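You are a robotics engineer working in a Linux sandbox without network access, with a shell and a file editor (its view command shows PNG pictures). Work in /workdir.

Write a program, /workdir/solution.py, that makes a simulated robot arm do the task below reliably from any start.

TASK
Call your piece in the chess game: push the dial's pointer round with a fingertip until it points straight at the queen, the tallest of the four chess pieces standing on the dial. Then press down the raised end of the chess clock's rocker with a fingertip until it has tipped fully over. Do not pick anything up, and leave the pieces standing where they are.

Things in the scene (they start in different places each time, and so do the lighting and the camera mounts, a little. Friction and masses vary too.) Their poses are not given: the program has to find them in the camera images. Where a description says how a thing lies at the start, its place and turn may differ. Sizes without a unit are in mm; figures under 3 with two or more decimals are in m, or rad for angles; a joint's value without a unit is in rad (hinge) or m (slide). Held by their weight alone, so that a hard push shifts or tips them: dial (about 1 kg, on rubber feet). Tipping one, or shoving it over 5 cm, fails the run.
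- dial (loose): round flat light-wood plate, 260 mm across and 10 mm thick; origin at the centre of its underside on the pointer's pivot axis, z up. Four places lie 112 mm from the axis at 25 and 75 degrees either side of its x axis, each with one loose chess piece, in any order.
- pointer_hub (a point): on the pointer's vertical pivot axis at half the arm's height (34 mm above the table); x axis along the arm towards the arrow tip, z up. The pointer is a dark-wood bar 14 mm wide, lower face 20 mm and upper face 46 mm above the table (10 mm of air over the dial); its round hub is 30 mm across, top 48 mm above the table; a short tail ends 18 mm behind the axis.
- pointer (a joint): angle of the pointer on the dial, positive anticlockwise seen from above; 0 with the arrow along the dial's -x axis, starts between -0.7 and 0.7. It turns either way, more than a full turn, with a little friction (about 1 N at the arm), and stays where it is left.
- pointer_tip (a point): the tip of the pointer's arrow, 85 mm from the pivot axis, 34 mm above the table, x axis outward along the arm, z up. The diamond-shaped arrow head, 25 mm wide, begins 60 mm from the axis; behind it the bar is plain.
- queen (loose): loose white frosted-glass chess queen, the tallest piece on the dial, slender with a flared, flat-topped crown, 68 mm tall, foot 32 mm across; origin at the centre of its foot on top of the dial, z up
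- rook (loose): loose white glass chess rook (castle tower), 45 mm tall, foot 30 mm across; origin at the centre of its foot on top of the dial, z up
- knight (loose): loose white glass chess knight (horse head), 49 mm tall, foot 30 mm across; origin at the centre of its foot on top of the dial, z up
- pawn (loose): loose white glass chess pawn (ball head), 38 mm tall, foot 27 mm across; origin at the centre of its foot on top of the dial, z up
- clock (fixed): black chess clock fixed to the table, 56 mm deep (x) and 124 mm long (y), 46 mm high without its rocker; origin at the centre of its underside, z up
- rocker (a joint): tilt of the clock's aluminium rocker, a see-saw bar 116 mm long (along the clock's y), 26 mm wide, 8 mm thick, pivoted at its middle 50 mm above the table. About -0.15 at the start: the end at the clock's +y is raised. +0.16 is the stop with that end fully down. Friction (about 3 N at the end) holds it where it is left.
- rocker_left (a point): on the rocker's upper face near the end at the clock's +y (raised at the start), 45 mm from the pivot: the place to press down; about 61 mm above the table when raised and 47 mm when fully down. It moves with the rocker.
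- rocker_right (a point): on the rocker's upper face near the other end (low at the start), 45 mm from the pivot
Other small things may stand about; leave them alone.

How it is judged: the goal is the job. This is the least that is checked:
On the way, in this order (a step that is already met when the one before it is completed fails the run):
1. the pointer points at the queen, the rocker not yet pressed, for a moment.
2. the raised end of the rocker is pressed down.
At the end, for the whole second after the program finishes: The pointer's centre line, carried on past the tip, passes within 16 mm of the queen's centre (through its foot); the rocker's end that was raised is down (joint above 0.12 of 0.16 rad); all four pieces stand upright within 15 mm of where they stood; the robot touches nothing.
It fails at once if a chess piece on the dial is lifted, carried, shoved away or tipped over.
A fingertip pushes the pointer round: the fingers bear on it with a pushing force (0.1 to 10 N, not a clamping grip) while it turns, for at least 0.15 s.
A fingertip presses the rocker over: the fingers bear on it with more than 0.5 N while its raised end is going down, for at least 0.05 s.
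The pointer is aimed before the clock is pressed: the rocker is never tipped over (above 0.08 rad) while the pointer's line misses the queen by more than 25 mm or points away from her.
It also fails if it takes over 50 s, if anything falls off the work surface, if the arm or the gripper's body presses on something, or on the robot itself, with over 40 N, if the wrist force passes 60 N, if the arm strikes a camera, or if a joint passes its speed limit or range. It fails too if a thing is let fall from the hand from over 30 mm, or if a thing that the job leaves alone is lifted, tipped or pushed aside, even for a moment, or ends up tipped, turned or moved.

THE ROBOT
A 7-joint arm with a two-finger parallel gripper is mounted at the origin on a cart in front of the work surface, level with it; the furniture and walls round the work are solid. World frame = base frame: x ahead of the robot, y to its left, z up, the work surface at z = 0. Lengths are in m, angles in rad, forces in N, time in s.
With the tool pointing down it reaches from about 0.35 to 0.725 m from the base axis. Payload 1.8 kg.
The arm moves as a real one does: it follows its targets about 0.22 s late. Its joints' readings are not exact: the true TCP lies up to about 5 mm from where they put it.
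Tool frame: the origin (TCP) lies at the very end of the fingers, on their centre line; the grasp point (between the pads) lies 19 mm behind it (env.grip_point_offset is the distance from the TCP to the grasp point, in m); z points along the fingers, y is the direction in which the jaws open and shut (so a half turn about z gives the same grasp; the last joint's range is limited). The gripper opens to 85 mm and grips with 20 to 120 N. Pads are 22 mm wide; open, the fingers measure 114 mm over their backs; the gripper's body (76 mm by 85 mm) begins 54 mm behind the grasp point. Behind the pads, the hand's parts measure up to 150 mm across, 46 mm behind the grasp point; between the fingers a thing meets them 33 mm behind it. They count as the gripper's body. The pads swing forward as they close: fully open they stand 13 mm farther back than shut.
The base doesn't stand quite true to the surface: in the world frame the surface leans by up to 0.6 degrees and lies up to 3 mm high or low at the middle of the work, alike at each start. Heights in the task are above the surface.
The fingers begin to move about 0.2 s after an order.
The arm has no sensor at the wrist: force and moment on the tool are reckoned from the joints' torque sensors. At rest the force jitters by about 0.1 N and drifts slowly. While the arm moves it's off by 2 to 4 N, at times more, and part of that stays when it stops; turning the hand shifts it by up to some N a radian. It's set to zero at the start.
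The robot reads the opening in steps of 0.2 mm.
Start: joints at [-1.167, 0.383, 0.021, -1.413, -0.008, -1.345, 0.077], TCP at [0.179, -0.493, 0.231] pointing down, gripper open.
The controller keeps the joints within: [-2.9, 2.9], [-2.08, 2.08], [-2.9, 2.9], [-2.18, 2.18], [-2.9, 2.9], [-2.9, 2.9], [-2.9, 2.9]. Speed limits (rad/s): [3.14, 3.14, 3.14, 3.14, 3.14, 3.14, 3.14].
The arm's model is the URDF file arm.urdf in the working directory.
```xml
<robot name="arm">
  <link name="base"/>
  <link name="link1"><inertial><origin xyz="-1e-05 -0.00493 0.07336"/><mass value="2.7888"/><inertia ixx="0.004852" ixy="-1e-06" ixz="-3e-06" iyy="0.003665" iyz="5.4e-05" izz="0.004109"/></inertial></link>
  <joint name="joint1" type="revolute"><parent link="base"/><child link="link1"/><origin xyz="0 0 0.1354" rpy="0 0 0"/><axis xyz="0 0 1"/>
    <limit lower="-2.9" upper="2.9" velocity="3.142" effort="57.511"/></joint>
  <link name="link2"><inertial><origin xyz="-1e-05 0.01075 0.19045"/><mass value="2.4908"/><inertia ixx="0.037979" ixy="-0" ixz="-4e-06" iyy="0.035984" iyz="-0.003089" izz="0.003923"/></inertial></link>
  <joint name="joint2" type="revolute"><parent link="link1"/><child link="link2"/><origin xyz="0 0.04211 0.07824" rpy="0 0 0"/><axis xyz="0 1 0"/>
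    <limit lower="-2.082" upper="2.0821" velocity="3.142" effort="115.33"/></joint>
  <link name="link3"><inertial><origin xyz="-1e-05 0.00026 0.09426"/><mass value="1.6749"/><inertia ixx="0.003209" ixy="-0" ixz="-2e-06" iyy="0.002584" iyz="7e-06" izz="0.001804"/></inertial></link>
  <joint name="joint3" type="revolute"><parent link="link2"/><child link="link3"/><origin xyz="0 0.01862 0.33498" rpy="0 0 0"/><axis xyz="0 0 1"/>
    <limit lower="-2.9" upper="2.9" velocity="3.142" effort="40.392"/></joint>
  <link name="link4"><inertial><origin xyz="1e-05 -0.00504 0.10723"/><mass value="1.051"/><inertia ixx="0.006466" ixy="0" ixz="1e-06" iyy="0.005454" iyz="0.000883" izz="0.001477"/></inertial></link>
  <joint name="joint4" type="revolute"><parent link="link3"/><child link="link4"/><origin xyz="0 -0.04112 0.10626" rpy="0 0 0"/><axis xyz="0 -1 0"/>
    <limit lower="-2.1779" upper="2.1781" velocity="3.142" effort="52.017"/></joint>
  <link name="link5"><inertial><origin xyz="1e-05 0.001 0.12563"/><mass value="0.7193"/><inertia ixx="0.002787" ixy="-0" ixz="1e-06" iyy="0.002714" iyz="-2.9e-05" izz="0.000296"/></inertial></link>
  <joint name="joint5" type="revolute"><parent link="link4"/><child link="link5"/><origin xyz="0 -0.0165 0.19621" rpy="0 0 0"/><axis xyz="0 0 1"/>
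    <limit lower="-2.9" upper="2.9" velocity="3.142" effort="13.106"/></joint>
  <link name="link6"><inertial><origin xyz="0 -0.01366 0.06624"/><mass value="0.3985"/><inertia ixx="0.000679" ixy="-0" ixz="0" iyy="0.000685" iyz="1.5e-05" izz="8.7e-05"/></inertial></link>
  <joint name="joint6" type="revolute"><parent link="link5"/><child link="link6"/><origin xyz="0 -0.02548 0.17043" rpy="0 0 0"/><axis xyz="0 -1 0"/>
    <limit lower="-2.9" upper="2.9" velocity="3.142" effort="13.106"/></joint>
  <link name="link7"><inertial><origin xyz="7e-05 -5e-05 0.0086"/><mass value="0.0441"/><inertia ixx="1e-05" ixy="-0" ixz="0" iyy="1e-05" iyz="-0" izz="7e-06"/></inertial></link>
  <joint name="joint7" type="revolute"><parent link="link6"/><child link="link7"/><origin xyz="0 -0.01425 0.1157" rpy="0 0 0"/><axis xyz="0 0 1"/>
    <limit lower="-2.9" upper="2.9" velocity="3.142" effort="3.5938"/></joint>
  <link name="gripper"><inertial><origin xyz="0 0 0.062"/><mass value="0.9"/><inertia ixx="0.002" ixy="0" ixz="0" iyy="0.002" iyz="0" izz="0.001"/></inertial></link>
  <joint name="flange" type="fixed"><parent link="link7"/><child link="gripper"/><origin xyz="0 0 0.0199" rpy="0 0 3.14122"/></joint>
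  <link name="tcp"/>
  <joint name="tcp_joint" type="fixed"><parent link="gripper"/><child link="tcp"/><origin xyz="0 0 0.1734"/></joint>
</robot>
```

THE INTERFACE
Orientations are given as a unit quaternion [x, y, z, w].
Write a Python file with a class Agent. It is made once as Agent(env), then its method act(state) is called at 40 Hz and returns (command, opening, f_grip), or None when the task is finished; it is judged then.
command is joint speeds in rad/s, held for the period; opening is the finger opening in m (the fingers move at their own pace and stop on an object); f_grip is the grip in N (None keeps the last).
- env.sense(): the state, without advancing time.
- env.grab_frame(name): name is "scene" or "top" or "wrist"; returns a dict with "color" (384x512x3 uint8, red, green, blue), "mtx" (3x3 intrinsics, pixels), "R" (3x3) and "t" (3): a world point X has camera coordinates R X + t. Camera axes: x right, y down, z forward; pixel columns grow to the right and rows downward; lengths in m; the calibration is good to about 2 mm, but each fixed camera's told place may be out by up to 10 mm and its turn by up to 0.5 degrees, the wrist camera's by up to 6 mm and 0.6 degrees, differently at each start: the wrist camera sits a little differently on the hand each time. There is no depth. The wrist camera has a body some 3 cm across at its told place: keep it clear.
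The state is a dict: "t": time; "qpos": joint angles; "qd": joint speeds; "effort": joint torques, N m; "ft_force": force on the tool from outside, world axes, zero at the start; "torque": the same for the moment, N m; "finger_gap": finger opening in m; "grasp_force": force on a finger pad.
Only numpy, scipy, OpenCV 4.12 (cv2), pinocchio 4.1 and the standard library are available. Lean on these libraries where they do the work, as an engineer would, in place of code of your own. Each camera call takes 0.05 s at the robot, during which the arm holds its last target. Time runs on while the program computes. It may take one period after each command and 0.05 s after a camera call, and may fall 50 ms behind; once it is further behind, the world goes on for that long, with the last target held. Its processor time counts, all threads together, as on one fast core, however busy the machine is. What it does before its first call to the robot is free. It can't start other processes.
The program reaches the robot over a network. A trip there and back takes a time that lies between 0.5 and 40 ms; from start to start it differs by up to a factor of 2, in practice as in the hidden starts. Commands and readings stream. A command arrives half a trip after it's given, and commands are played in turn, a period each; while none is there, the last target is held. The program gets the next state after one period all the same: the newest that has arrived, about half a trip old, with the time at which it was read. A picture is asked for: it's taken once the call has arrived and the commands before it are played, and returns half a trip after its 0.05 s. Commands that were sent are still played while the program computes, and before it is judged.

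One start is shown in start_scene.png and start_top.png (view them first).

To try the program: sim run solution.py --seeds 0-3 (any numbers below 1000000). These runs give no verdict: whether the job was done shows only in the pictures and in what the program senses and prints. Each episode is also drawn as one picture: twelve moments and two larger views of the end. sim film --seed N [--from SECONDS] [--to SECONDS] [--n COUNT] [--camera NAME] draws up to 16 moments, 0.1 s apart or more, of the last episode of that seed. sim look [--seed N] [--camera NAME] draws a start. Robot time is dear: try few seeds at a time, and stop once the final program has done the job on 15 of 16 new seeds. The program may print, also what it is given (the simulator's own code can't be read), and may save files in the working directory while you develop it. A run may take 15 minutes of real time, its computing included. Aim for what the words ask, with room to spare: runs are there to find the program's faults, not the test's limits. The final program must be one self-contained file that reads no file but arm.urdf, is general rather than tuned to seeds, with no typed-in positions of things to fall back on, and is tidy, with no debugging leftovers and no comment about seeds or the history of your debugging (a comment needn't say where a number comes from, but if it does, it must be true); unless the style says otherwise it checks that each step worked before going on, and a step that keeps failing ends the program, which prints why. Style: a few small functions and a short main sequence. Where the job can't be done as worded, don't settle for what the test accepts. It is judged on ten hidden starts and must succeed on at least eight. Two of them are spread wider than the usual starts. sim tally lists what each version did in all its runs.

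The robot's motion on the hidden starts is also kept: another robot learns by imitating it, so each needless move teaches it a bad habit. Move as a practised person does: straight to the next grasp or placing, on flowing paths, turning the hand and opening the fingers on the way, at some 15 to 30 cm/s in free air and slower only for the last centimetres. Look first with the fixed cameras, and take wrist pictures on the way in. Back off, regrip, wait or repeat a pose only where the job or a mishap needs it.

View /workdir/start_scene.png

View /workdir/start_top.png

```bash
cd /workdir; ls -la; sim --help; sim run --help; sim look --help; sim film --help; nproc; python -V
```

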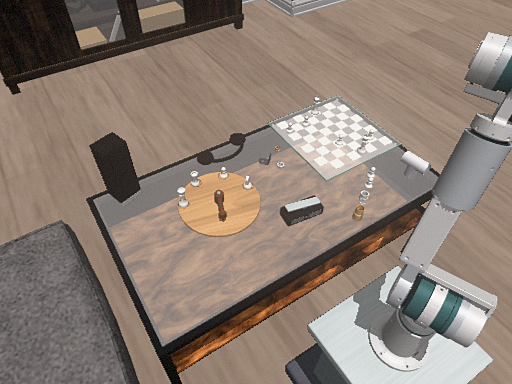

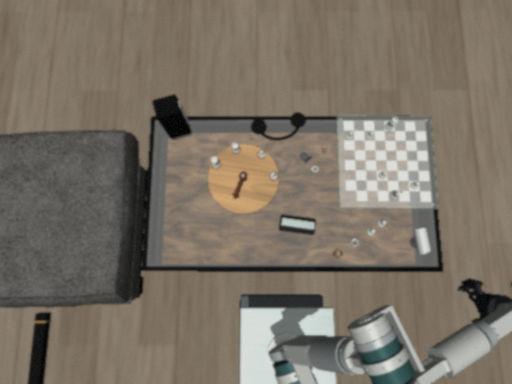

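```text
total 624
drwxr-xr-x  3 agent agent   4096 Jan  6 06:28 .
drwxr-xr-x 23 root  root    4096 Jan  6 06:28 ..
-rw-r--r--  1 agent agent   3451 Jan  1  1970 arm.urdf
drwxr-xr-x  2 agent agent   4096 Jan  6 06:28 pics
-rw-r--r--  1 agent agent 359072 Jan  1  1970 start_scene.png
-rw-r--r--  1 agent agent 261109 Jan  1  1970 start_top.png
usage: sim [-h] {run,look,film,tally} ...

positional arguments:
  {run,look,film,tally}

options:
  -h, --help            show this help message and exit
usage: sim run [-h] [--seeds SEEDS] [--film] program

positional arguments:
  program

options:
  -h, --help     show this help message and exit
  --seeds SEEDS
  --film
usage: sim look [-h] [--seed SEED] [--camera CAMERA]

options:
  -h, --help       show this help message and exit
  --seed SEED
  --camera CAMERA
usage: sim film [-h] [--seed SEED] [--from START] [--to STOP] [--n N]
                [--camera CAMERA]

options:
  -h, --help       show this help message and exit
  --seed SEED
  --from START
  --to STOP
  --n N
  --camera CAMERA
4
Python 3.13.15
```

```bash
cd /workdir; mkdir -p dev data; cat > dev/probe.py <<'E'
import numpy as np, pickle, os, time
class Agent:
    def __init__(s, env):
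        s.env=env
        st=env.sense()
        fr={n:env.grab_frame(n) for n in ("scene","top","wrist")}
        print(st, env.grip_point_offset, [a for a in dir(env) if not a.startswith('_')])
        for n,f in fr.items(): print(n,f['mtx'],f['R'],-f['R'].T@f['t'], f.keys())
        k=len(os.listdir('data'))
        pickle.dump((st,fr),open(f'data/p{k:03d}.pkl','wb'))
    def act(s,state): return None
E
sim run dev/probe.py --seeds 0-1; ls pics data; sim look --seed 2; sim tally
```

```text
seed 0: ran (1.45 s)
  peaks (forces smoothed over 0.04 s; joint_speed as a share of its limit): {'wrist_N': 0.09, 'joint_speed': 0.0}
  printed:
    {'t': 0.0, 'qpos': array([-1.16398836,  0.38332543,  0.02592671, -1.41731548,  0.00403431,
           -1.34226843,  0.07300319]), 'qd': array([-0.00195547, -0.00089146, -0.00137007, -0.00023208, -0.00259776,
            0.00318969,  0.00017508]), 'effort': array([-3.25137892e-01, -2.24953151e+01, -7.52779780e-01,  7.34577200e+00,
           -3.52235008e-01, -1.35407437e-01,  1.59440023e-02]), 'ft_force': array([0., 0., 0.]), 'torque': array([-0.00135708, -0.00087781, -0.00204127]), 'grasp_force': 0.0, 'finger_gap': 0.085444} 0.0187 ['Unreachable', 'grab_frame', 'grip_point_offset', 'sense']
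    scene [[378.94260055   0.         242.69691459]
     [  0.         378.94260055 192.64198966]
     [  0.           0.           1.        ]] [[-0.59531976 -0.80331128 -0.0168931 ]
     [-0.60421306  0.46143267 -0.64962025]
     [ 0.5296423  -0.37652474 -0.76007115]] [-0.07703782  0.50551704  0.8958333 ] dict_keys(['color', 'mtx', 'R', 't'])
    top [[382.00044567   0.         257.83236853]
     [  0.         382.00044567 189.62661293]
     [  0.           0.           1.        ]] [[-2.67081031e-04 -9.99954257e-01  9.56102294e-03]
     [-9.85278441e-01 -1.37138749e-03 -1.70951785e-01]
     [ 1.70957077e-01 -9.46592775e-03 -9.85233005e-01]] [0.3132845  0.13868061 1.36570014] dict_keys(['color', 'mtx', 'R', 't'])
    wrist [[311.62255869   0.         251.85061006]
     [  0.         311.62255869 197.85252402]
     [  0.           0.           1.        ]] [[-0.93637846 -0.35071778 -0.01387165]
     [-0.3408231   0.89909523  0.27471326]
     [-0.0838749   0.26196336 -0.96142613]] [ 0.22200176 -0.55122716  0.37154254] dict_keys(['color', 'mtx', 'R', 't'])
seed 1: ran (1.45 s)
  peaks (forces smoothed over 0.04 s; joint_speed as a share of its limit): {'wrist_N': 0.09, 'joint_speed': 0.0}
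  printed:
    {'t': 0.0, 'qpos': array([-1.16398244,  0.38333086,  0.02591846, -1.41732137,  0.00403598,
           -1.34225277,  0.07299149]), 'qd': array([-0.00167371, -0.00017589,  0.00230608,  0.00143482, -0.0023559 ,
            0.00172712,  0.00072711]), 'effort': array([-3.22817603e-01, -2.24780499e+01, -7.44479793e-01,  7.36632423e+00,
           -3.36855432e-01, -1.28776410e-01,  1.56736765e-02]), 'ft_force': array([0., 0., 0.]), 'torque': array([ 0.00201434, -0.00460872,  0.00136354]), 'grasp_force': 0.0, 'finger_gap': 0.085444} 0.0187 ['Unreachable', 'grab_frame', 'grip_point_offset', 'sense']
    scene [[378.94260055   0.         242.69691459]
     [  0.         378.94260055 192.64198966]
     [  0.           0.           1.        ]] [[-0.55035775 -0.83492326 -0.00308241]
     [-0.62845906  0.41668727 -0.6568188 ]
     [ 0.54967769 -0.35954815 -0.75404215]] [-0.05912982  0.52506116  0.89461871] dict_keys(['color', 'mtx', 'R', 't'])
    top [[382.00044567   0.         257.83236853]
     [  0.         382.00044567 189.62661293]
     [  0.           0.           1.        ]] [[-0.01901072 -0.99977987  0.00887751]
     [-0.98894506  0.01749722 -0.14724645]
     [ 0.1470587  -0.01157863 -0.98905999]] [0.30815497 0.12944142 1.35808311] dict_keys(['color', 'mtx', 'R', 't'])
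    wrist [[311.62255869   0.         251.85061006]
     [  0.         311.62255869 197.85252402]
     [  0.           0.           1.        ]] [[-0.93637846 -0.35071778 -0.01387165]
     [-0.3408231   0.89909523  0.27471326]
     [-0.0838749   0.26196336 -0.96142613]] [ 0.22200403 -0.5512267   0.37154704] dict_keys(['color', 'mtx', 'R', 't'])
2 run
data:
p000.pkl
p001.pkl

pics:
picture: /workdir/pics/look_1.png
version 1, dev/probe.py: 2 runs, on seeds 0-1; peak wrist force 0 N, highest fall 0 mm, largest shift of a thing to be left alone 0 mm
The program as it stands hasn't run.
```

```bash
cd /workdir; for s in 3 4 5 6 7 8; do sim look --seed $s --camera top; done; ls -la pics; python -c "
import cv2,pickle,numpy as np
rows=[]
for k in range(2):
    st,fr=pickle.load(open(f'data/p{k:03d}.pkl','rb'))
    a=cv2.resize(fr['scene']['color'][110:270,140:400],None,fx=3.5,fy=3.5,interpolation=cv2.INTER_CUBIC)
    b=cv2.resize(fr['top']['color'][110:270,160:380],None,fx=3.5,fy=3.5,interpolation=cv2.INTER_CUBIC)
    rows.append(np.hstack([a,b]))
cv2.imwrite('dev/v.png',np.vstack(rows)[...,::-1])
cv2.imwrite('dev/w.png',fr['wrist']['color'][...,::-1])
print(cv2.imread('pics/look_1.png').shape)
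"
```

View /workdir/dev/v.png

View /workdir/dev/w.png

View /workdir/pics/look_1.png

```text
picture: /workdir/pics/look_2.png
picture: /workdir/pics/look_3.png
picture: /workdir/pics/look_4.png
picture: /workdir/pics/look_5.png
picture: /workdir/pics/look_6.png
picture: /workdir/pics/look_7.png
total 1920
drwxr-xr-x 2 agent agent   4096 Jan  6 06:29 .
drwxr-xr-x 5 agent agent   4096 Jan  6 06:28 ..
-rw-r--r-- 1 agent agent 365424 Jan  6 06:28 look_1.png
-rw-r--r-- 1 agent agent 261338 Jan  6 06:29 look_2.png
-rw-r--r-- 1 agent agent 262836 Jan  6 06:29 look_3.png
-rw-r--r-- 1 agent agent 263368 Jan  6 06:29 look_4.png
-rw-r--r-- 1 agent agent 261075 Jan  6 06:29 look_5.png
-rw-r--r-- 1 agent agent 264338 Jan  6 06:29 look_6.png
-rw-r--r-- 1 agent agent 263506 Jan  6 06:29 look_7.png
(384, 512, 3)
```

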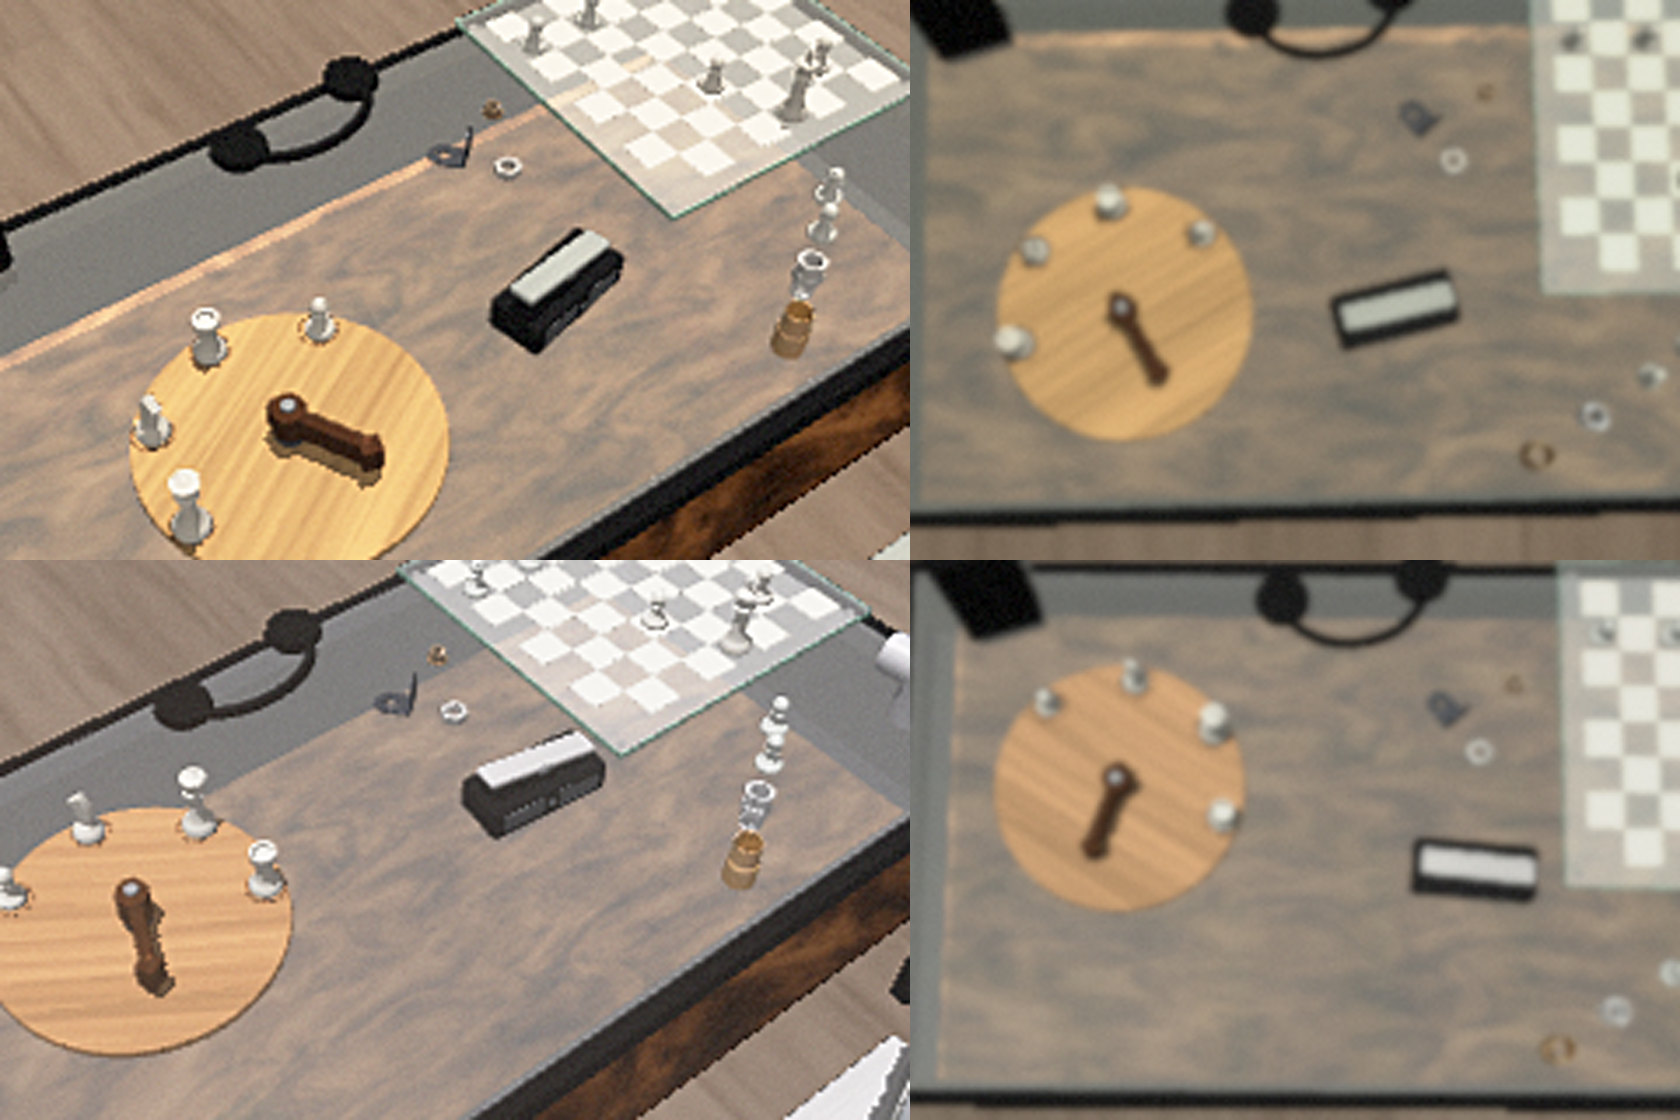

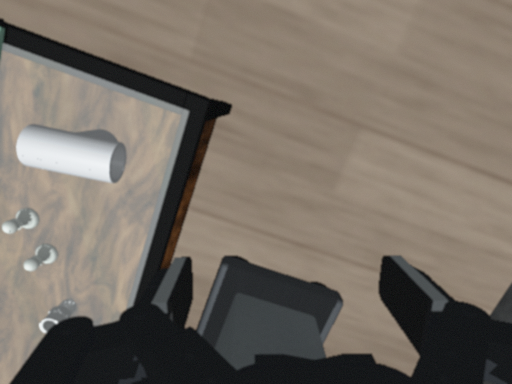

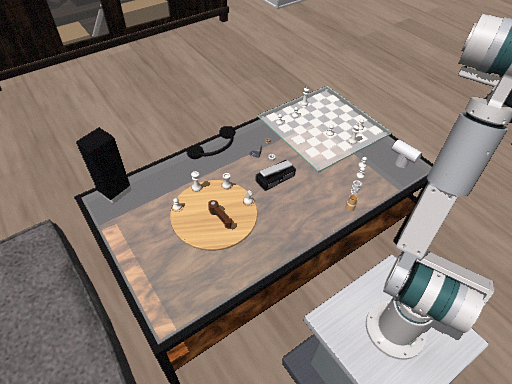

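```bash
cd /workdir; for s in 3 4 5 6 7 8; do sim look --seed $s --camera scene >/dev/null; done; python -c "
import cv2,numpy as np
im=[cv2.resize(cv2.imread(f'pics/look_{i}.png')[90:290,130:450],None,fx=1.8,fy=1.8) for i in range(2,8)]
im+=[cv2.resize(cv2.imread(f'pics/look_{i}.png')[90:290,110:430],None,fx=1.8,fy=1.8) for i in range(8,14)]
cv2.imwrite('dev/v.png',np.vstack([np.hstack(im[i:i+3]) for i in (0,3,6,9)]))
"
```

View /workdir/dev/v.png

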